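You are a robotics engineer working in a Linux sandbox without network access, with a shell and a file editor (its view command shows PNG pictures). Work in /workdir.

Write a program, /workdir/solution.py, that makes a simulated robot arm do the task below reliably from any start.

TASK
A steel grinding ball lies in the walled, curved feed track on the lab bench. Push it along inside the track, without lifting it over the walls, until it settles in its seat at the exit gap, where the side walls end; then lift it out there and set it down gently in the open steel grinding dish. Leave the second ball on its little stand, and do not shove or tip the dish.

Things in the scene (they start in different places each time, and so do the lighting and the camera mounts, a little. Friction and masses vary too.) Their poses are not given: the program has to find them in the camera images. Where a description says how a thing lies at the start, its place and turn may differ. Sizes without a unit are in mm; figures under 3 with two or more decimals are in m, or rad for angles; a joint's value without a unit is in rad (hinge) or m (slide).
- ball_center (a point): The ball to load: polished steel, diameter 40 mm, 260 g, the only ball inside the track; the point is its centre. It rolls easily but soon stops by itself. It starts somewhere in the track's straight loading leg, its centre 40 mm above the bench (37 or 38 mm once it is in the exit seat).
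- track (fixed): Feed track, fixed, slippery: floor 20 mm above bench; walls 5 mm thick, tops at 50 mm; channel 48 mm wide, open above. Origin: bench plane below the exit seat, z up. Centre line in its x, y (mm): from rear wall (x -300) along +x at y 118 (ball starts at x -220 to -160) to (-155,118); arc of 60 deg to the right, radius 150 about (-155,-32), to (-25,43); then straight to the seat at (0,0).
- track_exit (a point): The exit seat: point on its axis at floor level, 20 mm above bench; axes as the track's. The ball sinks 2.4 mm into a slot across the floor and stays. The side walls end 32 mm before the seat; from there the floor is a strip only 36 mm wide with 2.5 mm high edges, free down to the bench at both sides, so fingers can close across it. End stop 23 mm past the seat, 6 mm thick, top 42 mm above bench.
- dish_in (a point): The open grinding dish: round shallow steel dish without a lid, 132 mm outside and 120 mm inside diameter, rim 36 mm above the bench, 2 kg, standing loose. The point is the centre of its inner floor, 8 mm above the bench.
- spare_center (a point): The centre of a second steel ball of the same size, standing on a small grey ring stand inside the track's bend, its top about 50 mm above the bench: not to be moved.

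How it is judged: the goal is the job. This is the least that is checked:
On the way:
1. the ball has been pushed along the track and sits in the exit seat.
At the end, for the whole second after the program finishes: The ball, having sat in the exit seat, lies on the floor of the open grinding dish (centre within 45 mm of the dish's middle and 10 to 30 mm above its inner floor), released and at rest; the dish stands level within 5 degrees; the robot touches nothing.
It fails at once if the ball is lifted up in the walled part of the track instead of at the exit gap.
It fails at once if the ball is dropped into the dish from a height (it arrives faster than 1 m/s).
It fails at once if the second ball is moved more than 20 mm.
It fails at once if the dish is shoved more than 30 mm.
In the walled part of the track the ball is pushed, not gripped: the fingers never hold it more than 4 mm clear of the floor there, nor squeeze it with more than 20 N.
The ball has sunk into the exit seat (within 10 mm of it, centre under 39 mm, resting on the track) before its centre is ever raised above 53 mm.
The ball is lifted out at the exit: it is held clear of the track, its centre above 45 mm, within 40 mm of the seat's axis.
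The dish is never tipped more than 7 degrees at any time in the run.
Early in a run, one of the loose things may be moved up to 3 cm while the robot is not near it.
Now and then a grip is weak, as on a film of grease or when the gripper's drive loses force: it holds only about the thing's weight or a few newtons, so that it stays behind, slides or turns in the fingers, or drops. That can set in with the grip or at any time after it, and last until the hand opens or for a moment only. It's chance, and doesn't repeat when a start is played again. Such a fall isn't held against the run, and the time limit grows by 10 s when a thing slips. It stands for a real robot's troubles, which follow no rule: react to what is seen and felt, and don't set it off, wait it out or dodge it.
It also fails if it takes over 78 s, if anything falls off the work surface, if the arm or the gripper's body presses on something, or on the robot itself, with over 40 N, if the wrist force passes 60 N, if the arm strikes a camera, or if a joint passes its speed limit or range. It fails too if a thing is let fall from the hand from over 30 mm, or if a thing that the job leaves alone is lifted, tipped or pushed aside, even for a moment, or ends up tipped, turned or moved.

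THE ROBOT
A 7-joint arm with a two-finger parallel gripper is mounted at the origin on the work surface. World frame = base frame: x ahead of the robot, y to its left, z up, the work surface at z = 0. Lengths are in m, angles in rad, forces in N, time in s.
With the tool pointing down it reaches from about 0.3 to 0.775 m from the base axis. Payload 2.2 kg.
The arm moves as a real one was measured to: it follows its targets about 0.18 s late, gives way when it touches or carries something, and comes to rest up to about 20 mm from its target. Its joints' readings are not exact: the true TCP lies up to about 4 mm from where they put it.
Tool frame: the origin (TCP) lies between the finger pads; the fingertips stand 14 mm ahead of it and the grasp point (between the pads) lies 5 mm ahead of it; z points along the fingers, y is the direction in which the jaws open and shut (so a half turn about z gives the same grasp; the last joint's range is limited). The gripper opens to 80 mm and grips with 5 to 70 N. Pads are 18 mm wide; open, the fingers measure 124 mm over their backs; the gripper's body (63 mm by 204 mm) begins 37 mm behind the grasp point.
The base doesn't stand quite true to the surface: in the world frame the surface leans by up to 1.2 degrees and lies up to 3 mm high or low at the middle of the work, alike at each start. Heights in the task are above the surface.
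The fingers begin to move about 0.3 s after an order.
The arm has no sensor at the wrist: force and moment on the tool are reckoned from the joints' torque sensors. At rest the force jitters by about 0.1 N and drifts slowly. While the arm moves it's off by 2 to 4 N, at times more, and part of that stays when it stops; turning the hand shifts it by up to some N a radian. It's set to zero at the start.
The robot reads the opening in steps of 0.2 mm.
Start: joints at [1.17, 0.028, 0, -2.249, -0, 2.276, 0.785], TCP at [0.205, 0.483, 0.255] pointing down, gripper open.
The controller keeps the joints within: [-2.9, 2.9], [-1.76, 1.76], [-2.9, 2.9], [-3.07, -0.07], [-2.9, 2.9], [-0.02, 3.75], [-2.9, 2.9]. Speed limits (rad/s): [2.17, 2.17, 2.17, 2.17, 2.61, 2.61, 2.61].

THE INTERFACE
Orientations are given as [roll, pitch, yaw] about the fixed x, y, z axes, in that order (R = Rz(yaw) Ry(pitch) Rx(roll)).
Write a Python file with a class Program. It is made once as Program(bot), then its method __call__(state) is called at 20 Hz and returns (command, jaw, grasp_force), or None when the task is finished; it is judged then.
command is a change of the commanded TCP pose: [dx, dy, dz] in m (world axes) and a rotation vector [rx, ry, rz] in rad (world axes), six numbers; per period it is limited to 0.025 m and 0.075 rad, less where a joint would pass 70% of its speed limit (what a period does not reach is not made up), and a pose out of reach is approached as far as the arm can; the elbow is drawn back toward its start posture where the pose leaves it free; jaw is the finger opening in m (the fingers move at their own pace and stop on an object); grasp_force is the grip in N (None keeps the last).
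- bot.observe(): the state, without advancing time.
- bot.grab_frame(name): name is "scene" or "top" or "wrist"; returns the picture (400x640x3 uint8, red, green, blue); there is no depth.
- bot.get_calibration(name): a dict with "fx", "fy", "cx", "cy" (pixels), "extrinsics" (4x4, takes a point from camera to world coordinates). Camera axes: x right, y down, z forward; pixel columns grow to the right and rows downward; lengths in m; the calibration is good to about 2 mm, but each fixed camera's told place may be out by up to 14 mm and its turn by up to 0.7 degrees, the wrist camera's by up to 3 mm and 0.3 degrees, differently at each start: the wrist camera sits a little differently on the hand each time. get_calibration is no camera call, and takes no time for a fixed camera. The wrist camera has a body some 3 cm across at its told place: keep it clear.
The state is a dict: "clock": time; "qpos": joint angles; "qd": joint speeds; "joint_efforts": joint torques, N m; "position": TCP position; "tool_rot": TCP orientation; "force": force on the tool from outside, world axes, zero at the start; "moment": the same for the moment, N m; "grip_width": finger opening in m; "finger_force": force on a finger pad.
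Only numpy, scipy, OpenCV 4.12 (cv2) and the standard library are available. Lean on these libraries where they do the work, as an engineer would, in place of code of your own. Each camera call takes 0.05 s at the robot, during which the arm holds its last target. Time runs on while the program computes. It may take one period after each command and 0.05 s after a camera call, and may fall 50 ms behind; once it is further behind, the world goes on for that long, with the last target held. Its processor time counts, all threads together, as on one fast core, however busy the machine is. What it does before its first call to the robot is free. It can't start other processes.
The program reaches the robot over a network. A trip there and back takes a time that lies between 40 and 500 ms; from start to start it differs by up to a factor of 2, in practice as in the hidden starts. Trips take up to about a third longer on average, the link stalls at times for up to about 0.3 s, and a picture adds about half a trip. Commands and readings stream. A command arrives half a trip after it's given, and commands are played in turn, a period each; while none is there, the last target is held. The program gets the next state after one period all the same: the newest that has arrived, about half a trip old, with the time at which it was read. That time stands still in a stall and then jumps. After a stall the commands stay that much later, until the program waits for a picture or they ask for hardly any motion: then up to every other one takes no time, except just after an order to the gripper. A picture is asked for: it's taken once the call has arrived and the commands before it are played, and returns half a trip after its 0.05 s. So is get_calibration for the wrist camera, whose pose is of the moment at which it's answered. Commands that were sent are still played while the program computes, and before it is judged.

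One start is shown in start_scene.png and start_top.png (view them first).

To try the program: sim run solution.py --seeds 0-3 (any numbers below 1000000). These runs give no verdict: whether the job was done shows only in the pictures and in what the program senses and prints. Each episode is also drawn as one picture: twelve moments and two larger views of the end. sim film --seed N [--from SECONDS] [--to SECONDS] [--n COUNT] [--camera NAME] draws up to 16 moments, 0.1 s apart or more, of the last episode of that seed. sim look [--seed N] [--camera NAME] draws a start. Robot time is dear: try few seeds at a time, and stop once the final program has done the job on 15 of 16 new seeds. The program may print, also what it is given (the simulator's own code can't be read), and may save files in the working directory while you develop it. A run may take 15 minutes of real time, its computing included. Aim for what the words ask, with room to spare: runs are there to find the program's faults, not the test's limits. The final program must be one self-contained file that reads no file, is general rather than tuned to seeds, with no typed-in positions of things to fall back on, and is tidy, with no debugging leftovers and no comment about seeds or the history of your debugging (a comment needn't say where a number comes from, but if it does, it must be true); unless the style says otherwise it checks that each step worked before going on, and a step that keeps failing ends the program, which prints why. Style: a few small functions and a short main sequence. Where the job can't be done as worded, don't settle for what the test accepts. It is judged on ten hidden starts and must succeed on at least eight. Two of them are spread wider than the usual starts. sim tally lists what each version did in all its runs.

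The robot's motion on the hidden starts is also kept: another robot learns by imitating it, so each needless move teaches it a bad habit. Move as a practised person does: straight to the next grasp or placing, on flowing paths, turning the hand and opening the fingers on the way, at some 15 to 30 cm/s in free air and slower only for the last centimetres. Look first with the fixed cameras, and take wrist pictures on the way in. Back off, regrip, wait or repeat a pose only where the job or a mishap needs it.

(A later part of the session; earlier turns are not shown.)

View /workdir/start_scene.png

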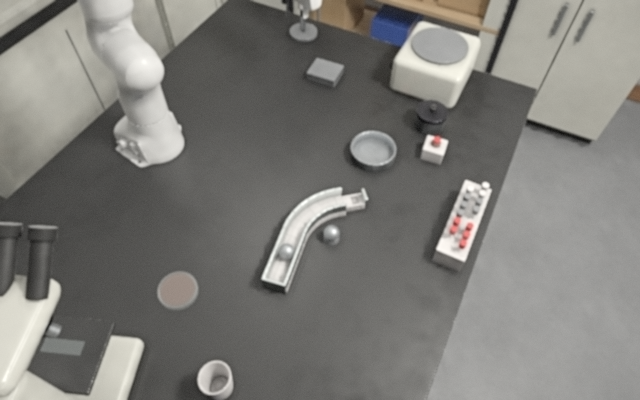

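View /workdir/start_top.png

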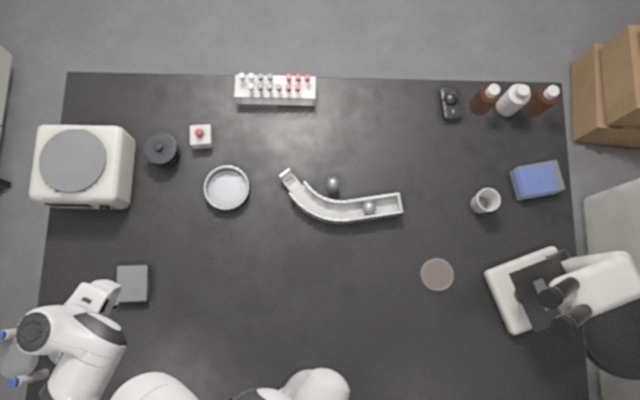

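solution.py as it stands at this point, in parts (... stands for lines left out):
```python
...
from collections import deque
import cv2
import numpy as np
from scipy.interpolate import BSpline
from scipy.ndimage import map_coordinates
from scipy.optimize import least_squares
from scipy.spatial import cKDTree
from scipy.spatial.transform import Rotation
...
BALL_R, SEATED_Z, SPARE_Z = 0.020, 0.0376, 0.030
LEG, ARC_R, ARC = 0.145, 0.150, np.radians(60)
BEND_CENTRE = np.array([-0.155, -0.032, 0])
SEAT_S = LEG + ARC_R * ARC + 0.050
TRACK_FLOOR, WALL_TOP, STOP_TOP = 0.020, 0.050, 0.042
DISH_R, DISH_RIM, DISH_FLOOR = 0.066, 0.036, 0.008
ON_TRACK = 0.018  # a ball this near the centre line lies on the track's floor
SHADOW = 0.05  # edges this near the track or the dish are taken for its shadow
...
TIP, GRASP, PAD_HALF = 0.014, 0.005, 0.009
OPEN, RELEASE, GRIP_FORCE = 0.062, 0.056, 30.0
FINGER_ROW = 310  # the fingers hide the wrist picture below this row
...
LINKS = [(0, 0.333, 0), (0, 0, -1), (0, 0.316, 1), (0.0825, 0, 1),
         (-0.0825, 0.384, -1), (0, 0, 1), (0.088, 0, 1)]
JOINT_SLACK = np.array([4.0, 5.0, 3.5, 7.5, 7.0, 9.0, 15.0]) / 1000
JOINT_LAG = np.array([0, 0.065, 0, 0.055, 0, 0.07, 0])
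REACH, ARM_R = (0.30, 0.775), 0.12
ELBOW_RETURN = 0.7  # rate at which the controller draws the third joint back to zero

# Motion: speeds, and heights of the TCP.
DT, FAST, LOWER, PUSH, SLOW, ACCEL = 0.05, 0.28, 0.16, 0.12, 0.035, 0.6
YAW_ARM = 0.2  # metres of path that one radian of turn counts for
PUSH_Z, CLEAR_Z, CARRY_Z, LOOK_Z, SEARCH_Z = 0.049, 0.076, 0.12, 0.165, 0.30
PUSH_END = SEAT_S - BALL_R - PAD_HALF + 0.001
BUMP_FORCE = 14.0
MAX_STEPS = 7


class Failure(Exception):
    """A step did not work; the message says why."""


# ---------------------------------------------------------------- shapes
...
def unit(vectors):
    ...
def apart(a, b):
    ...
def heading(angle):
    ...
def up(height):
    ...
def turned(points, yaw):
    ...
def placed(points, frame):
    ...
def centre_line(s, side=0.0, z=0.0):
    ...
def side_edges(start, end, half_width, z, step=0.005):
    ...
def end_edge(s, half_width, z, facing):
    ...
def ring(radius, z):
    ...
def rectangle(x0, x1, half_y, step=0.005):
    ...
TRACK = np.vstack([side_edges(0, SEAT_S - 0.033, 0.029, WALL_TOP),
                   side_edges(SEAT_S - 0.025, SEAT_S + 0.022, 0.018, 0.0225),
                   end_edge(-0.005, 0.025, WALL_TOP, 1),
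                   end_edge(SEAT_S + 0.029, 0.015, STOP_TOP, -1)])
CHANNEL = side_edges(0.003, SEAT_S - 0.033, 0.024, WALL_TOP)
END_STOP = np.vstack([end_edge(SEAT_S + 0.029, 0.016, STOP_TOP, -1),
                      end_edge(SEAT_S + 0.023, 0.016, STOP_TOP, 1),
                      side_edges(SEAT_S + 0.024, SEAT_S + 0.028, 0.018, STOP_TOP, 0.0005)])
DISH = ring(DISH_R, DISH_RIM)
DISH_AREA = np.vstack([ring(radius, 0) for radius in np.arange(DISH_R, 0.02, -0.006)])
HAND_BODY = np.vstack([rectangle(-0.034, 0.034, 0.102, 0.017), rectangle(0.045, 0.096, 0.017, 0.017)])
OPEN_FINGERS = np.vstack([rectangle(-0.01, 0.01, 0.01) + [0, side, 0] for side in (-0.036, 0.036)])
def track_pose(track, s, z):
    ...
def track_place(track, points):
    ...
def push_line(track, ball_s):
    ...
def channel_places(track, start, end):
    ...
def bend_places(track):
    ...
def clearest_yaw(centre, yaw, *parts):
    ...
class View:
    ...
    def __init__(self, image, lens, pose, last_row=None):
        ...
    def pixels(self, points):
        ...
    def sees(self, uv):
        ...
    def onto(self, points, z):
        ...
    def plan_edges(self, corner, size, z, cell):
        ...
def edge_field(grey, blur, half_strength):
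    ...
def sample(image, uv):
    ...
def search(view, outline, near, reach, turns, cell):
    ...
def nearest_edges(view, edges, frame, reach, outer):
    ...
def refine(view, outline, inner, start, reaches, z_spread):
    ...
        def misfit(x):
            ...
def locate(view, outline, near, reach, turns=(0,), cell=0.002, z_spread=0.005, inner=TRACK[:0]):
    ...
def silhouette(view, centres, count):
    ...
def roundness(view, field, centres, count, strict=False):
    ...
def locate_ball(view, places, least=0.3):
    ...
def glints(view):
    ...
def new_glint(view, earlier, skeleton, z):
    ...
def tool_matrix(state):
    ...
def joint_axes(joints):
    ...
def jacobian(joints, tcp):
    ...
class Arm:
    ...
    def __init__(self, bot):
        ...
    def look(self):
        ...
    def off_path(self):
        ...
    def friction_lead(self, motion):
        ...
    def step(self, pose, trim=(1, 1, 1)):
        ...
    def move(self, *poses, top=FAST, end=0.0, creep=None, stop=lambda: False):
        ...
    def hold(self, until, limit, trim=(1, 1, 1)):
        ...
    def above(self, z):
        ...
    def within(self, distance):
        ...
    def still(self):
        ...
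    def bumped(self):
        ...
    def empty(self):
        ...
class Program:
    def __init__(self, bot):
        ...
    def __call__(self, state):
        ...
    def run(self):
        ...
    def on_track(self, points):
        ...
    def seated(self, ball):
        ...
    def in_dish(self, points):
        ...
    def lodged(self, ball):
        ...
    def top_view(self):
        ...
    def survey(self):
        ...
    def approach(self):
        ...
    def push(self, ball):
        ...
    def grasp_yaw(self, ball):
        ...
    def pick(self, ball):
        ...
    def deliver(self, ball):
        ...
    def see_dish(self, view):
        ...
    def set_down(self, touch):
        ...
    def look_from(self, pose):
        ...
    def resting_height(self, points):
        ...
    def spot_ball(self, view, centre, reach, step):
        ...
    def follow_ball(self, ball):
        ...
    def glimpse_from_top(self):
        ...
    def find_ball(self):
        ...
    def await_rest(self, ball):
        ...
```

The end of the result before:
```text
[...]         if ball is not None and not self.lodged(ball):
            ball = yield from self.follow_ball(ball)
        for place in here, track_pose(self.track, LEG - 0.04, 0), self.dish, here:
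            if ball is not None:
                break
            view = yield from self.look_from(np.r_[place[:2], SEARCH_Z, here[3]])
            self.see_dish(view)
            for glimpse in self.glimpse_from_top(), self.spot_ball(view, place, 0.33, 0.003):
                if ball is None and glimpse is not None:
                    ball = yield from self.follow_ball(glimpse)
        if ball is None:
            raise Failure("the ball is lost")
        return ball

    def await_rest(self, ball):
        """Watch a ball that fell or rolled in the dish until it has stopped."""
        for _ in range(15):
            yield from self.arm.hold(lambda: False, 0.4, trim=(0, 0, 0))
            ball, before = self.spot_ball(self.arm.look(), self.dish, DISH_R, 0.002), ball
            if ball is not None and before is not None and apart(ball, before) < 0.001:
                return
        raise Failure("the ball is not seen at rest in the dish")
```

```bash
cd /workdir && sed -n 322,470p solution.py; cat mkdev.py
```

```text
        scores[apart(places, centre) < 0.003] = -1
        for field, aside, deeper in (soft, 0.002, 0.006), (sharp, 0.0008, 0.003), (sharp, 0.0004, 0.0015):
            dx, dy, depth = np.mgrid[-aside:aside:5j, -aside:aside:5j, -deeper:deeper:5j].reshape(3, -1, 1)
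            near = centre + dx * [1, 0, 0] + dy * [0, 1, 0] + depth * unit(centre - view.eye)
            fine = roundness(view, field, near, 48, field is sharp) - 800 * (near[:, 2] - place[2]) ** 2
            centre = near[fine.argmax()]
        found.append((fine.max() - least[index], centre))
    margin, centre = max(found, key=lambda f: f[0])
    return centre if margin > 0 else None


def glints(view):
    """How much each pixel looks like a small bright spot, as the light makes on a ball."""
    grey = cv2.GaussianBlur(view.grey, (0, 0), 2)
    xx, xy, yy = (cv2.Sobel(grey, -1, 2 - k, k, scale=1 / 4) for k in range(3))
    return -(xx + yy) / 2 - cv2.magnitude((xx - yy) / 2, xy)


def new_glint(view, earlier, skeleton, z):
    """The point at height `z` that glints now but did not earlier, off the arm; or None."""
    fresh = glints(view) - cv2.dilate(glints(earlier), np.ones((5, 5))).clip(0)
    for points in np.linspace(skeleton[:-1], skeleton[1:], 8):
        for point, uv in zip(points, view.pixels(points)):
            cv2.circle(fresh, np.rint(uv).astype(int), int(ARM_R * view.focal / (view.eye[2] - point[2])), 0, -1)
    places = rectangle(-0.1, REACH[1], REACH[1], 0.002) + [0, 0, z]
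    places = places[np.linalg.norm(places, axis=1) < REACH[1]]
    uv = np.rint(view.pixels(places)).astype(int)
    seen = view.sees(uv)
    scores = fresh[uv[seen, 1], uv[seen, 0]]
    return places[seen][scores.argmax()] if scores.max() > 2.5 else None


# ---------------------------------------------------------------- motion

def tool_matrix(state):
    matrix = np.eye(4)
    matrix[:3, :3] = Rotation.from_euler("xyz", state["tool_rot"]).as_matrix()
    matrix[:3, 3] = state["position"]
    return matrix


def joint_axes(joints):
    """Directions and origins of the joints' axes."""
    frame, columns = np.eye(4), []
    for (a, d, twist), angle in zip(LINKS, joints):
        c, s, straight = np.cos(angle), np.sin(angle), 1 - abs(twist)
        frame = frame @ [[c, -s, 0, a], [s * straight, c * straight, -twist, -d * twist],
                         [s * twist, c * twist, straight, d * straight], [0, 0, 0, 1]]
        columns.append(frame[:3, 2:].T)
    return np.transpose(columns, (1, 0, 2))


def jacobian(joints, tcp):
    axes, origins = joint_axes(joints)
    return np.hstack([np.cross(axes, tcp - origins), axes]).T


class Arm:
    """Leads the hand along smooth paths, making up for joint friction and standing error."""

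    def __init__(self, bot):
        self.bot, self.state = bot, bot.observe()
        self.pose = np.r_[self.state["position"], self.state["tool_rot"][2]]
        self.trail = deque([self.pose[:3]] * 2, maxlen=16)
        self.speed, self.jaw, self.last_clock = 0.0, self.state["grip_width"], -1.0
        self.slack, self.lead = np.zeros(7), np.zeros(6)
        self.lens = bot.get_calibration("wrist")
        self.mount = np.linalg.inv(tool_matrix(bot.observe())) @ self.lens["extrinsics"]

    def look(self):
        """A wrist picture, posed as the hand was when the 0.05 s call began."""
        before = self.bot.observe()
        image = self.bot.grab_frame("wrist")
        self.state = self.bot.observe()
        back = 0.05 / max(self.state["clock"] - before["clock"], 0.05)
        tool = (1 - back) * tool_matrix(self.state) + back * tool_matrix(before)
        return View(image, self.lens, tool @ self.mount, FINGER_ROW)

    def off_path(self):
        """From the hand to the path just commanded, so that mere lag does not count."""
        trail = np.array(self.trail) - self.state["position"]
        starts, runs = trail[:-1], np.diff(trail, axis=0)
        share = -np.sum(starts * runs, 1) / (np.sum(runs * runs, 1) + 1e-12)
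        gaps = starts + share.clip(0, 1)[:, None] * runs
        return gaps[np.linalg.norm(gaps, axis=1).argmin()]

    def friction_lead(self, motion):
        """How far ahead of the path the target must be for the joints to make `motion`."""
        joints, tcp = self.state["qpos"], self.state["position"]
        turn = (self.pose[3] - self.state["tool_rot"][2] + np.pi) % (2 * np.pi) - np.pi
        joints = joints + np.linalg.pinv(jacobian(joints, tcp)) @ np.r_[self.pose[:3] - tcp, 0, 0, turn]
        matrix = jacobian(joints, self.pose[:3])
        elbow = -ELBOW_RETURN * DT * joints * (np.arange(7) == 2)
        travel = elbow + np.linalg.pinv(matrix) @ (motion - matrix @ elbow)
        self.slack = np.clip(self.slack + 2 * travel, -JOINT_SLACK, JOINT_SLACK)
        return matrix @ (self.slack + JOINT_LAG * travel / DT)

    def step(self, pose, trim=(1, 1, 1)):
        """The command for one period; `trim` picks the axes on which errors are worked off."""
        motion = np.r_[pose[:3] - self.pose[:3], 0, 0, pose[3] - self.pose[3]]
        fresh, self.last_clock = self.state["clock"] > self.last_clock, self.state["clock"]
        if fresh and np.linalg.norm(self.state["force"]) < BUMP_FORCE / 2:
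            motion[:3] += 0.07 * self.off_path().clip(-0.01, 0.01) * trim
            motion[3:5] += 0.03 * np.cross(tool_matrix(self.state)[:3, 2], [0, 0, -1])[:2]
        lead = self.friction_lead(motion)
        command, self.lead, self.pose = motion + lead - self.lead, lead, pose
        self.trail.append(pose[:3])
        return command, self.jaw, GRIP_FORCE

    def move(self, *poses, top=FAST, end=0.0, creep=None, stop=lambda: False):
        """Flow through `poses`, rounding the corners; False if `stop` cut it short.

        The move finishes at speed `end`, or eases into a slow last stretch of length `creep`.
        """
        control = np.vstack([self.pose, *poses])
        degree = min(2, len(control) - 1)
        knots = np.r_[[0] * degree, np.linspace(0, 1, len(control) - degree + 1), [1] * degree]
        path = BSpline(knots, control, degree)(np.linspace(0, 1, 300))
        runs = np.diff(path, axis=0)
        length = np.r_[0, np.maximum(np.linalg.norm(runs[:, :3], axis=1), YAW_ARM * abs(runs[:, 3])).cumsum()]
        done = 0.0
        while done < length[-1] - 1e-6:
            if stop():
                self.speed = 0.0
                return False
            left = length[-1] - done
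            self.speed = min(top, self.speed + ACCEL * DT, np.sqrt(end ** 2 + 1.5 * ACCEL * left),
                             top if creep is None else SLOW + 2.5 * max(left - creep, 0))
            done += self.speed * DT
            yield self.step(np.array([np.interp(done, length, axis) for axis in path.T]))
        self.speed = min(self.speed, end)
        return True

    def hold(self, until, limit, trim=(1, 1, 1)):
        """Stay until `until()` holds, for at most `limit` seconds; returns whether it did."""
        for _ in range(round(limit / DT)):
            if until():
                return True
            self.speed = 0.0
            if self.still():
                self.trail.extend([self.pose[:3]] * 3)
            yield self.step(self.pose, trim)
        return until()

    def above(self, z):
        """The pose straight above the present one, at height `z` or higher."""
        return self.pose + up(max(z - self.pose[2], 0))

    def within(self, distance):
import sys
s=open('solution.py').read()
s+='''
import pickle,os,time
_L={'log':[],'views':[],'ev':[]}
np.set_printoptions(precision=4,suppress=True,linewidth=200)
_P=[None]
def _wrap(name):
    f=globals()[name]
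    def g(*a,**k):
        t=time.process_time(); r=f(*a,**k)
        if name=='fit_edges': print('     fit',r[0],'%.2f'%r[1])
        else:
            print('  %.2f'%_P[0].arm.state['clock'],name,r,'%.3f'%(time.process_time()-t))
            if name.startswith('locate'): _L['views'].append((name,a[0].__dict__,a[1:],k,r))
        return r
    globals()[name]=g
for n in ('locate','locate_ball','clearest_yaw'): _wrap(n)
def _wg(name):
    f=getattr(Program,name)
    def g(s,*a,**k):
        print('%.2f'%s.arm.state['clock'],name,*a,k or ''); _L['ev'].append((len(_L['log']),name))
        return (yield from f(s,*a,**k))
    setattr(Program,name,g)
for n in ('approach','push','pick','deliver','set_down','find_ball'): _wg(n)
_c=Program.__call__
def _call(s,st):
    _P[0]=s
    r=_c(s,st)
    HOOK
    _L['log'].append((st,s.arm.pose,s.arm.jaw,None if r is None else r[0]))
    if r is None:
        _L['track']=s.track;_L['dish']=s.dish;_L['clutter']=s.clutter
        pickle.dump(_L,open('/workdir/d/r%d.pk'%os.getpid(),'wb')); print('pid',os.getpid())
    return r
Program.__call__=_call
'''.replace('HOOK',open(sys.argv[1]).read().strip().replace('\n','\n    ') if len(sys.argv)>1 else 'pass')
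open('dev.py','w').write(s)
```

```bash
cd /workdir && cat > gaps.py <<'E'
import pickle,glob,os,numpy as np
for f in sorted(glob.glob('d/r*.pk'),key=os.path.getmtime)[-28:]:
    L=pickle.load(open(f,'rb'))['log']
    c=np.array([l[0]['clock'] for l in L]); d=np.diff(c)
    p=np.array([l[0]['position'] for l in L])
    print(f,'%.2f'%c[0],' '.join('%.1f:%.2f(%.0f)'%(c[i],d[i],1e3*np.linalg.norm(p[i+1]-p[i])) for i in np.nonzero(d>0.11)[0][:12]))
E
python3 gaps.py; cat summ.py
```

```text
d/r5720.pk 0.03 0.0:0.41(0) 2.9:0.17(25) 7.7:0.17(3) 11.8:0.17(17)
d/r6586.pk 0.03 0.0:0.45(0) 3.5:0.18(26) 8.0:0.17(2) 12.3:0.17(21)
d/r6589.pk 0.03 0.0:0.45(0) 2.7:0.23(36) 6.6:0.18(3) 10.1:0.19(28)
d/r6583.pk 0.04 0.0:0.51(0) 3.8:0.22(33) 8.3:0.22(2) 12.4:0.22(24)
d/r6590.pk 0.03 0.0:0.50(0) 3.9:0.21(29) 8.2:0.21(3) 9.2:0.21(8) 10.2:0.20(4) 14.1:0.21(27)
d/r10227.pk 0.03 0.0:0.47(0) 3.0:0.19(24) 6.8:0.19(2) 10.0:0.27(23)
d/r10225.pk 0.03 0.0:0.48(0) 3.9:0.21(26) 8.2:0.22(2) 12.3:0.21(25)
d/r10228.pk 0.03 0.0:0.49(0) 3.2:0.19(25) 6.8:0.20(4) 7.8:0.19(3) 8.5:0.20(3) 9.0:0.19(4) 13.2:0.20(24)
d/r12748.pk 0.03 0.0:0.44(0) 3.3:0.25(22) 7.5:0.20(3) 11.3:0.20(5) 12.5:0.36(15) 13.9:0.25(7) 14.5:0.26(5) 14.8:0.15(0) 18.4:0.31(62)
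d/r12747.pk 0.04 0.0:0.42(0) 3.7:0.29(33) 8.3:0.21(1) 12.2:0.22(10) 13.4:0.38(9) 15.0:0.22(12) 15.5:0.27(8) 19.2:0.21(34)
d/r17133.pk 0.03 0.0:0.38(0) 3.4:0.23(28) 4.0:0.26(21) 7.8:0.19(3) 11.5:0.26(6) 13.0:0.33(7) 15.2:0.30(2) 19.1:0.18(20)
d/r18430.pk 0.03 0.0:0.38(0) 3.0:0.23(20) 4.1:0.17(15) 6.9:0.26(3) 8.3:0.22(1) 9.8:0.32(2) 11.6:0.22(0) 16.0:0.22(1) 17.4:0.31(2) 18.9:0.32(2) 20.7:0.23(3) 22.6:0.36(1)
d/r21662.pk 0.03 0.0:0.38(0) 3.4:0.25(29) 7.1:0.18(3) 11.2:0.23(2) 14.1:0.13(43) 15.1:0.27(36)
d/r22732.pk 0.03 0.0:0.38(0) 3.0:0.24(20) 4.1:0.14(13) 7.0:0.28(3) 11.3:0.24(1) 12.8:0.35(5) 14.8:0.35(2) 17.3:0.37(2) 19.3:0.33(1) 21.3:0.34(1)
d/r23651.pk 0.03 0.0:0.44(0) 3.1:0.27(24) 8.8:0.26(0) 9.8:0.26(3) 12.0:0.26(1) 13.0:0.25(1) 17.3:0.24(1) 18.1:0.27(19) 21.9:0.39(65)
d/r25197.pk 0.03 0.0:0.39(0) 3.0:0.24(20) 4.1:0.15(13) 7.0:0.27(4) 11.2:0.22(1) 12.7:0.46(5) 16.3:0.23(2) 17.2:0.23(1) 21.1:0.23(0) 25.1:0.24(0) 29.1:0.23(0) 33.0:0.23(0)
d/r26216.pk 0.03 0.0:0.42(0) 2.9:0.24(24) 6.9:0.17(4) 11.2:0.23(2) 12.6:0.48(3) 15.5:0.24(5) 16.4:0.24(1) 17.5:0.25(5) 20.1:0.45(2) 21.2:0.16(46) 22.9:0.34(1) 23.9:0.23(1)
d/r27744.pk 0.03 0.0:0.40(0) 2.9:0.23(25) 7.0:0.17(2) 11.1:0.53(4) 12.6:0.22(1) 14.8:0.23(1) 17.0:0.22(1) 19.3:0.31(1) 21.5:0.23(0) 22.7:0.24(6)
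d/r28916.pk 0.04 0.0:0.41(0) 0.8:0.19(32) 3.4:0.47(63) 7.3:0.19(3) 10.9:0.19(22) 12.2:0.14(1)
d/r29736.pk 0.03 0.0:0.38(0) 3.0:0.26(24) 8.7:0.26(0) 9.6:0.25(3) 14.0:0.19(1) 18.1:0.35(29)
d/r30703.pk 0.03 0.0:0.42(0) 3.0:0.23(20) 4.1:0.16(15) 6.9:0.27(4) 11.2:0.22(1) 12.7:0.39(5) 16.1:0.17(0) 16.9:0.22(1) 22.4:0.20(26)
d/r31609.pk 0.03 0.0:0.38(0) 2.9:0.25(24) 6.9:0.17(3) 11.1:0.22(2) 12.6:0.45(3) 15.9:0.22(0) 16.8:0.22(1) 21.2:0.15(43) 22.3:0.29(40)
d/r32515.pk 0.03 0.0:0.38(0) 2.9:0.26(25) 7.0:0.17(2) 11.1:0.53(4) 13.2:0.25(0) 17.4:0.18(21)
d/r1147.pk 0.04 0.0:0.39(0) 0.8:0.23(43) 3.4:0.49(55) 7.3:0.20(3) 11.0:0.18(25) 12.2:0.16(25)
d/r1926.pk 0.04 0.0:0.41(0) 0.8:0.19(32) 3.4:0.47(63) 7.3:0.19(3) 10.9:0.19(21) 12.2:0.14(1) 12.3:0.37(2)
d/r11621.pk 0.04 0.0:0.42(0) 2.4:0.20(54) 3.6:0.44(67) 7.9:0.21(3) 12.3:0.46(31) 15.9:0.27(1)
import sys,pickle,numpy as np
from solution import *
for pid in sys.argv[1:]:
    L=pickle.load(open(f'd/r{pid}.pk','rb')); log=L['log']; ev=L['ev']+[(len(log),'end')]
    ref=np.array([l[1][:3] for l in log]); pos=np.array([l[0]['position'] for l in log]); t=np.array([l[0]['clock'] for l in log])
    out=[]
    for (i,n),(j,_) in zip(ev,ev[1:]):
        if j<=i: continue
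        E=[]
        for k in range(i,j):
            if pos[k,2]<.07:
                tr=ref[max(k-16,0):k+1]-pos[k]; a,r=tr[:-1],np.diff(tr,axis=0); g=a+(-(a*r).sum(1)/((r*r).sum(1)+1e-12)).clip(0,1)[:,None]*r
                g=g[np.linalg.norm(g,axis=1).argmin()]; E.append((np.hypot(*g[:2]),abs(g[2])))
        E=np.max(E,0)*1e3 if E else (0,0)
        x='%s %.1fs xy%.1f z%.1f F%.0f'%(n,t[j-1]-t[i],*E,max(np.linalg.norm(l[0]['force']) for l in log[i:j]))
        if n=='push': x+=' pad%.1f'%max(l[0]['finger_force'] for l in log[i:j])
        if n=='deliver': x+=' w%.1f'%(log[j-1][0]['grip_width']*1e3)
        out.append(x)
    print(pid,' | '.join(out[1:]))
```

```bash
cd /workdir && python3 - <<'E'
s=open('solution.py').read()
old=s[s.index('        """A wrist picture, posed as'):s.index('        tool = (1 - back)')]
new='''        """A wrist picture, posed as the hand was when the 0.05 s call began.

        If the link stalls while the hand moves, that pose is unknown, so the picture is retaken.
        """
        for _ in range(3):
            before = self.bot.observe()
            image = self.bot.grab_frame("wrist")
            self.state = self.bot.observe()
            took = self.state["clock"] - before["clock"]
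            if took < STALL or np.linalg.norm(np.subtract(self.state["position"], before["position"])) < 0.004:
                break
        back = 0.05 / max(took, 0.05)
'''
s=s.replace(old,new)
s=s.replace("MAX_STEPS = 7\n","STALL = 0.21  # a picture that takes longer than this was held up on the link\nMAX_STEPS = 7\n")
open('solution.py','w').write(s)
E
python3 -m py_compile solution.py && python3 mkdev.py && python3 -m py_compile dev.py && sim run dev.py --seeds 2001
```

```text
seed 2001: ran (17.7 s, 0.38 s of it while the program computed)
  peaks (forces smoothed over 0.04 s; joint_speed as a share of its limit): {'wrist_N': 4.89, 'joint_speed': 0.46}
  printed:
      0.04 locate [ 0.5534 -0.027   0.      1.7259] 0.207
      0.04 locate [0.5911 0.4124 0.     0.0004] 0.024
    0.04 approach 
      4.04 locate [ 0.5528 -0.05   -0.0018  1.6971] 0.017
      4.04 locate_ball [ 0.4598 -0.2588  0.0348] 0.032
      4.04 locate_ball [ 0.5341 -0.1896  0.024 ] 0.028
    4.04 push [ 0.4602 -0.259   0.0348] 
      8.19 locate [ 0.5465 -0.0408 -0.0015  1.7258] 0.010
      8.19 locate_ball [ 0.5432 -0.0434  0.0304] 0.024
    8.19 pick [ 0.5465 -0.0408  0.0361] 
    10.24 deliver [ 0.5465 -0.0408  0.0361] 
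      10.24 clearest_yaw 0.5914037631051828 0.004
      13.02 locate [0.5863 0.3934 0.0019 0.0002] 0.008
      13.02 clearest_yaw 0.5914037631051828 0.004
    13.02 set_down [0.5863 0.3934 0.0315 0.5914] 
    14.87 find_ball 
      16.28 locate [0.586  0.3932 0.0012 0.0024] 0.010
      16.28 locate_ball [0.5843 0.389  0.0265] 0.052
    Done: the ball lies in the dish.
    pid 12455
seed 2001 drawn, picture: /workdir/pics/film_49_2001.png
1 run
```

```bash
cd /workdir && sim run solution.py --seeds 3000-3005
```

```text
seed 3000: ran (15.74 s, 0.38 s of it while the program computed)
  peaks (forces smoothed over 0.04 s; joint_speed as a share of its limit): {'wrist_N': 6.65, 'joint_speed': 0.35}
  printed:
    Done: the ball lies in the dish.
seed 3001: ran (17.12 s, 0.43 s of it while the program computed)
  peaks (forces smoothed over 0.04 s; joint_speed as a share of its limit): {'wrist_N': 6.67, 'joint_speed': 0.46}
  printed:
    Done: the ball lies in the dish.
seed 3002: ran (17.08 s, 0.4 s of it while the program computed)
  peaks (forces smoothed over 0.04 s; joint_speed as a share of its limit): {'wrist_N': 4.11, 'joint_speed': 0.45}
  printed:
    Done: the ball lies in the dish.
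seed 3003: ran (16.3 s, 0.39 s of it while the program computed)
  peaks (forces smoothed over 0.04 s; joint_speed as a share of its limit): {'wrist_N': 5.65, 'joint_speed': 0.68}
  printed:
    Done: the ball lies in the dish.
seed 3004: ran (16.29 s, 0.35 s of it while the program computed)
  peaks (forces smoothed over 0.04 s; joint_speed as a share of its limit): {'wrist_N': 4.6, 'joint_speed': 0.35}
  printed:
    Done: the ball lies in the dish.
seed 3005: ran (16.18 s, 0.38 s of it while the program computed)
  peaks (forces smoothed over 0.04 s; joint_speed as a share of its limit): {'wrist_N': 7.3, 'joint_speed': 0.43}
  printed:
    Done: the ball lies in the dish.
seed 3000 drawn, picture: /workdir/pics/film_55_3000.png
seed 3001 drawn, picture: /workdir/pics/film_55_3001.png
seed 3002 drawn, picture: /workdir/pics/film_55_3002.png
seed 3003 drawn, picture: /workdir/pics/film_55_3003.png
seed 3004 drawn, picture: /workdir/pics/film_55_3004.png
seed 3005 drawn, picture: /workdir/pics/film_55_3005.png
6 run
```

View /workdir/pics/film_55_3003.png

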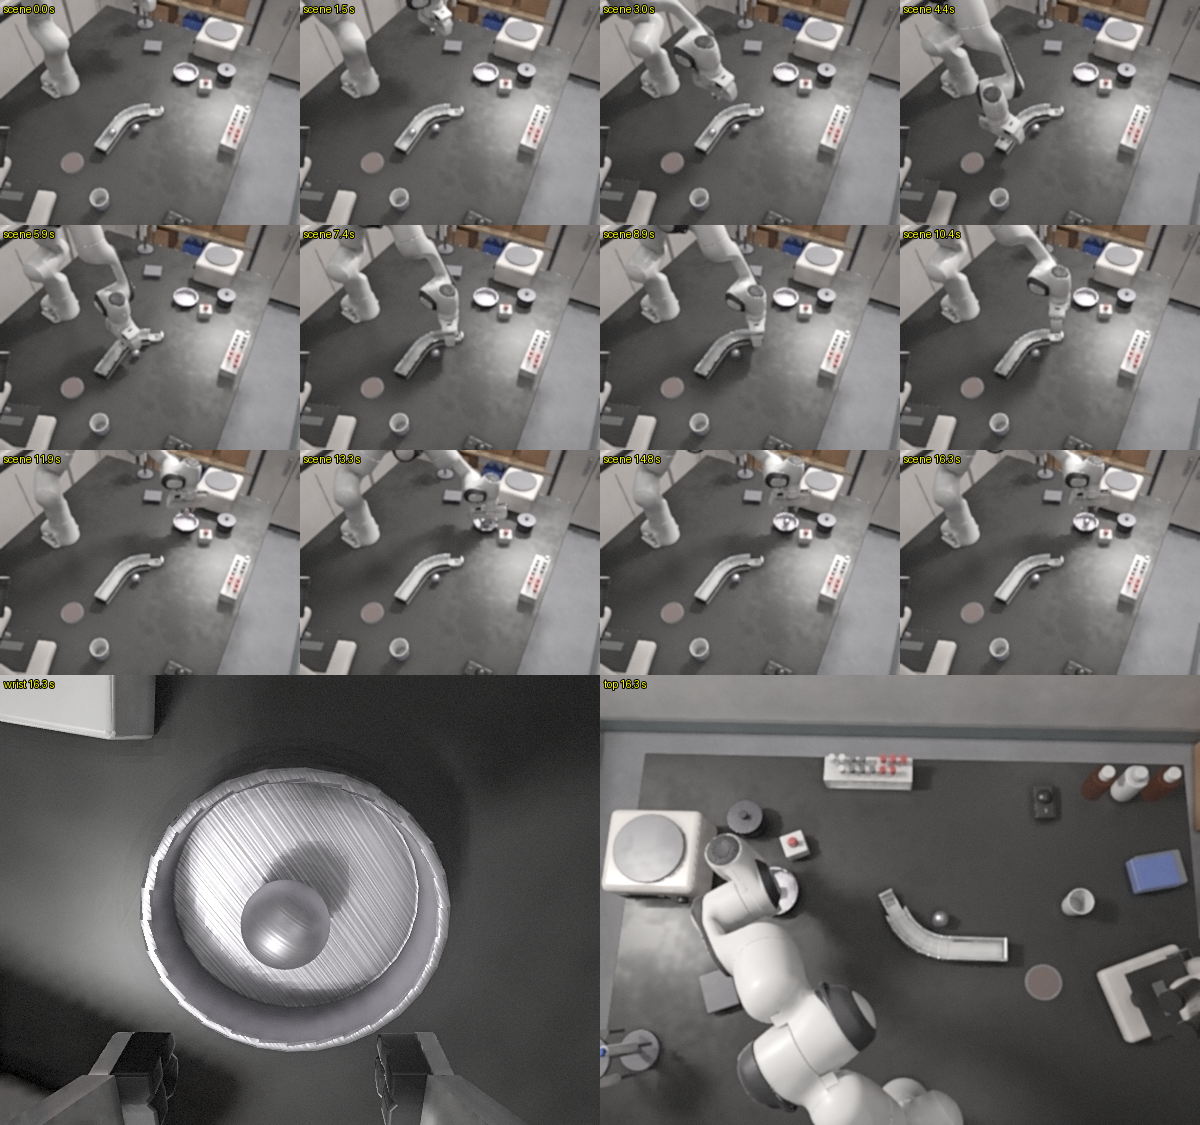

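```bash
cd /workdir && sim run solution.py --seeds 3006-3010; sim run solution.py --seeds 3011-3015
```

```text
seed 3006: ran (16.04 s, 0.35 s of it while the program computed)
  peaks (forces smoothed over 0.04 s; joint_speed as a share of its limit): {'wrist_N': 6.3, 'joint_speed': 0.38}
  printed:
    Done: the ball lies in the dish.
seed 3007: ran (16.22 s, 0.37 s of it while the program computed)
  peaks (forces smoothed over 0.04 s; joint_speed as a share of its limit): {'wrist_N': 6.59, 'joint_speed': 0.46}
  printed:
    Done: the ball lies in the dish.
seed 3008: ran (16.17 s, 0.39 s of it while the program computed)
  peaks (forces smoothed over 0.04 s; joint_speed as a share of its limit): {'wrist_N': 6.56, 'joint_speed': 0.52}
  printed:
    Done: the ball lies in the dish.
seed 3009: ran (15.86 s, 0.37 s of it while the program computed)
  peaks (forces smoothed over 0.04 s; joint_speed as a share of its limit): {'wrist_N': 6.15, 'joint_speed': 0.35}
  printed:
    Done: the ball lies in the dish.
seed 3010: ran (15.83 s, 0.34 s of it while the program computed)
  peaks (forces smoothed over 0.04 s; joint_speed as a share of its limit): {'wrist_N': 4.78, 'joint_speed': 0.33}
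  printed:
    Done: the ball lies in the dish.
seed 3006 drawn, picture: /workdir/pics/film_60_3006.png
seed 3007 drawn, picture: /workdir/pics/film_60_3007.png
seed 3008 drawn, picture: /workdir/pics/film_60_3008.png
seed 3009 drawn, picture: /workdir/pics/film_60_3009.png
seed 3010 drawn, picture: /workdir/pics/film_60_3010.png
5 run
seed 3011: ran (14.87 s, 0.38 s of it while the program computed)
  peaks (forces smoothed over 0.04 s; joint_speed as a share of its limit): {'wrist_N': 6.54, 'joint_speed': 0.36}
  printed:
    Done: the ball lies in the dish.
seed 3012: ran (15.66 s, 0.35 s of it while the program computed)
  peaks (forces smoothed over 0.04 s; joint_speed as a share of its limit): {'wrist_N': 6.71, 'joint_speed': 0.37}
  printed:
    Done: the ball lies in the dish.
seed 3013: ran (16.22 s, 0.32 s of it while the program computed)
  peaks (forces smoothed over 0.04 s; joint_speed as a share of its limit): {'wrist_N': 6.08, 'joint_speed': 0.33}
  printed:
    Done: the ball lies in the dish.
seed 3014: ran (17.2 s, 0.38 s of it while the program computed)
  peaks (forces smoothed over 0.04 s; joint_speed as a share of its limit): {'wrist_N': 7.23, 'joint_speed': 0.46}
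  printed:
    Done: the ball lies in the dish.
seed 3015: ran (16.33 s, 0.35 s of it while the program computed)
  peaks (forces smoothed over 0.04 s; joint_speed as a share of its limit): {'wrist_N': 5.5, 'joint_speed': 0.43}
  printed:
    Done: the ball lies in the dish.
seed 3011 drawn, picture: /workdir/pics/film_65_3011.png
seed 3012 drawn, picture: /workdir/pics/film_65_3012.png
seed 3013 drawn, picture: /workdir/pics/film_65_3013.png
seed 3014 drawn, picture: /workdir/pics/film_65_3014.png
seed 3015 drawn, picture: /workdir/pics/film_65_3015.png
5 run
```

```bash
cd /workdir && python3 - <<'E'
import cv2,glob,numpy as np
fs=sorted(glob.glob('pics/film_*_30[01]?.png'),key=lambda f:f[-8:])
print(len(fs))
for k in range(2):
    T=[]
    for f in fs[8*k:8*k+8]:
        im=cv2.imread(f); a=cv2.resize(np.hstack([im[:225,:300].repeat(2,0).repeat(2,1),im[450:675,900:].repeat(2,0).repeat(2,1),im[675:,:600]]),(900,225),interpolation=cv2.INTER_AREA)
        cv2.putText(a,f[-8:-4],(610,215),0,0.7,(0,255,255),2); T.append(a)
    cv2.imwrite(f'end{k}.png',np.vstack([np.hstack(T[i:i+2]) for i in range(0,8,2)]))
E
sim tally
```

View /workdir/end0.png

View /workdir/end1.png

```text
16
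versions 1-19: 29 runs
version 20, dev.py: 1 runs, on seeds 105; peak wrist force 24 N, highest fall 73 mm, largest shift of a thing to be left alone 4 mm
version 21, dev.py: 1 runs, on seeds 106; peak wrist force 16 N, highest fall 49 mm, largest shift of a thing to be left alone 0 mm
version 22, dev.py: 1 runs, on seeds 103; peak wrist force 10 N, highest fall 1 mm, largest shift of a thing to be left alone 0 mm
version 23, dev.py: 1 runs, on seeds 102; peak wrist force 4 N, highest fall 51 mm, largest shift of a thing to be left alone 0 mm
version 24, dev.py: 1 runs, on seeds 104; peak wrist force 6 N, highest fall 34 mm, largest shift of a thing to be left alone 0 mm
version 25, dev.py: 1 runs, on seeds 105; peak wrist force 6 N, highest fall 74 mm, largest shift of a thing to be left alone 0 mm
version 26, dev.py: 1 runs, on seeds 106; peak wrist force 12 N, highest fall 54 mm, largest shift of a thing to be left alone 0 mm
version 27, dev.py: 1 runs, on seeds 106; peak wrist force 5 N, highest fall 48 mm, largest shift of a thing to be left alone 0 mm
version 28, solution.py: 10 runs, on seeds 2000-2009; peak wrist force 7 N, highest fall 0 mm, largest shift of a thing to be left alone 0 mm
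version 29, dev.py: 1 runs, on seeds 2001; peak wrist force 5 N, highest fall 0 mm, largest shift of a thing to be left alone 0 mm
version 30, dev.py: 1 runs, on seeds 2001; peak wrist force 5 N, highest fall 0 mm, largest shift of a thing to be left alone 0 mm
version 31, solution.py as it stands: 16 runs, on seeds 3000-3015; peak wrist force 7 N, highest fall 0 mm, largest shift of a thing to be left alone 0 mm
```

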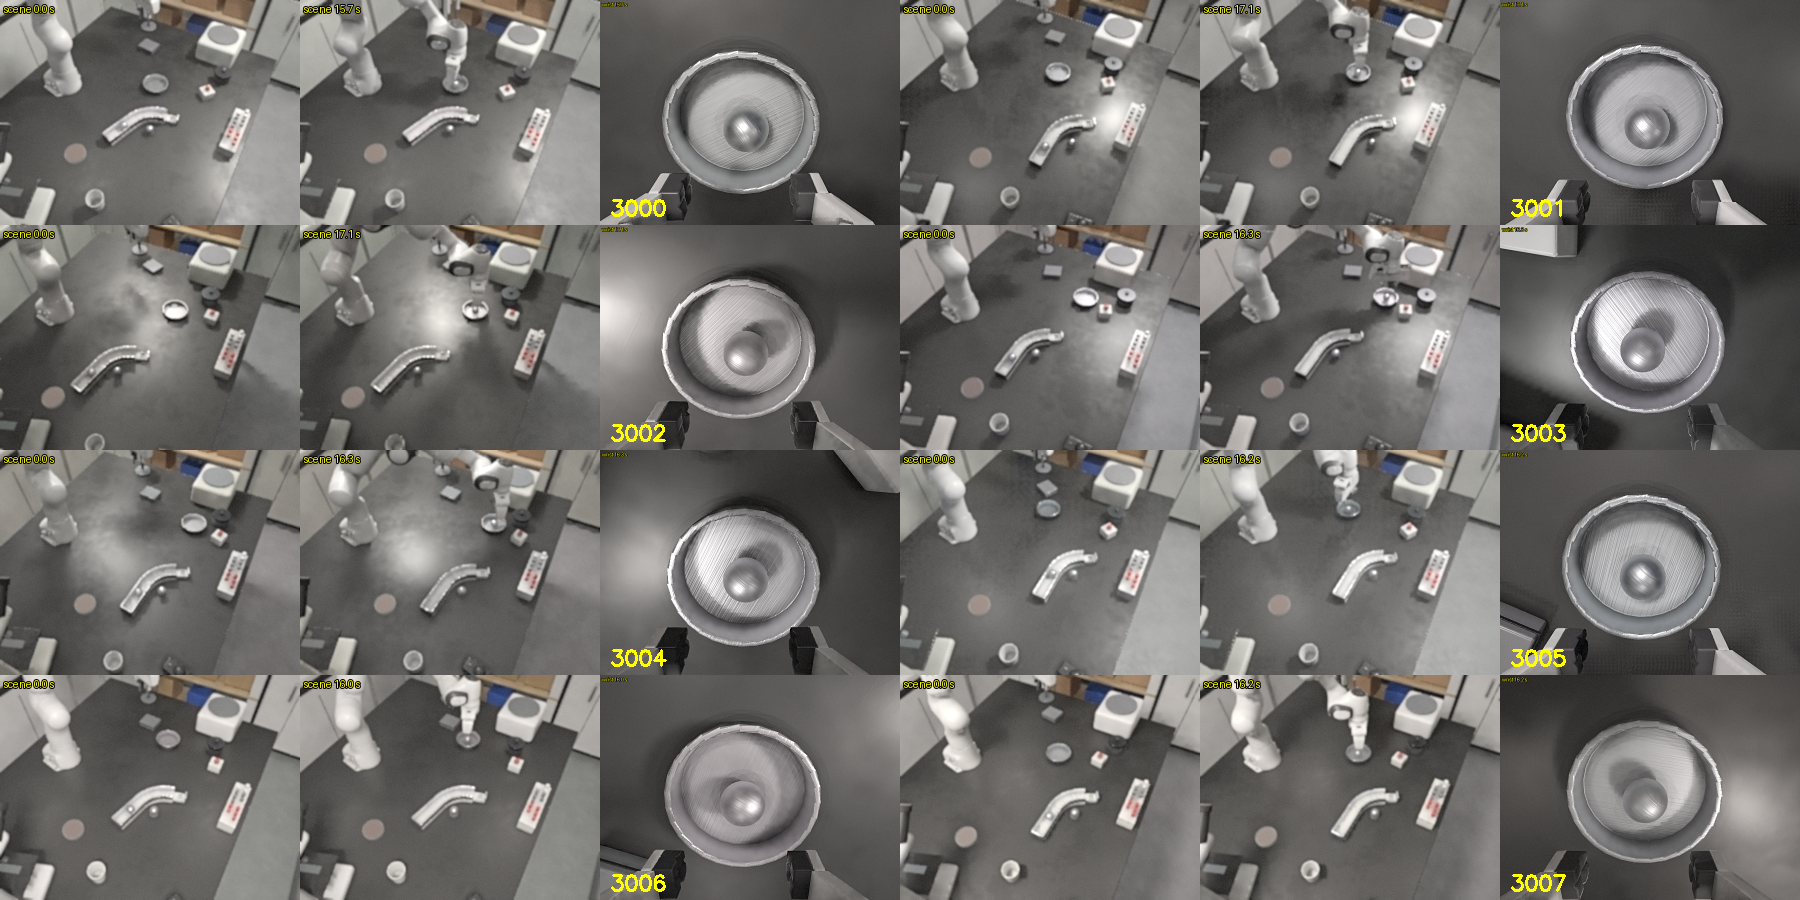

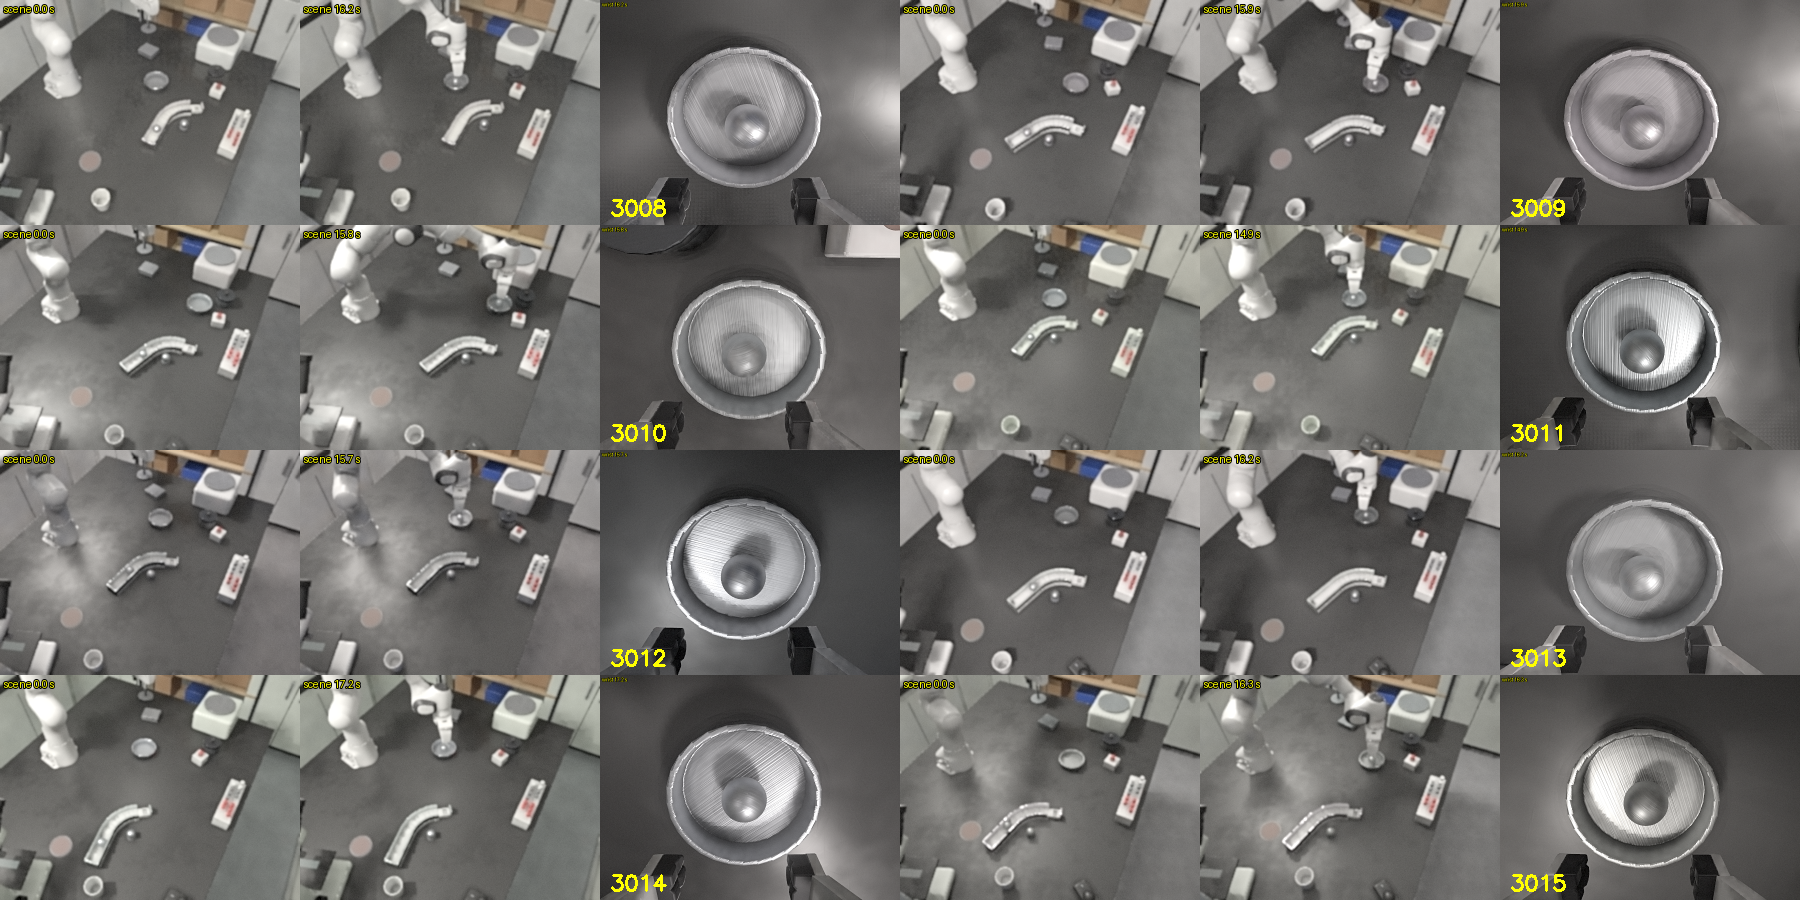

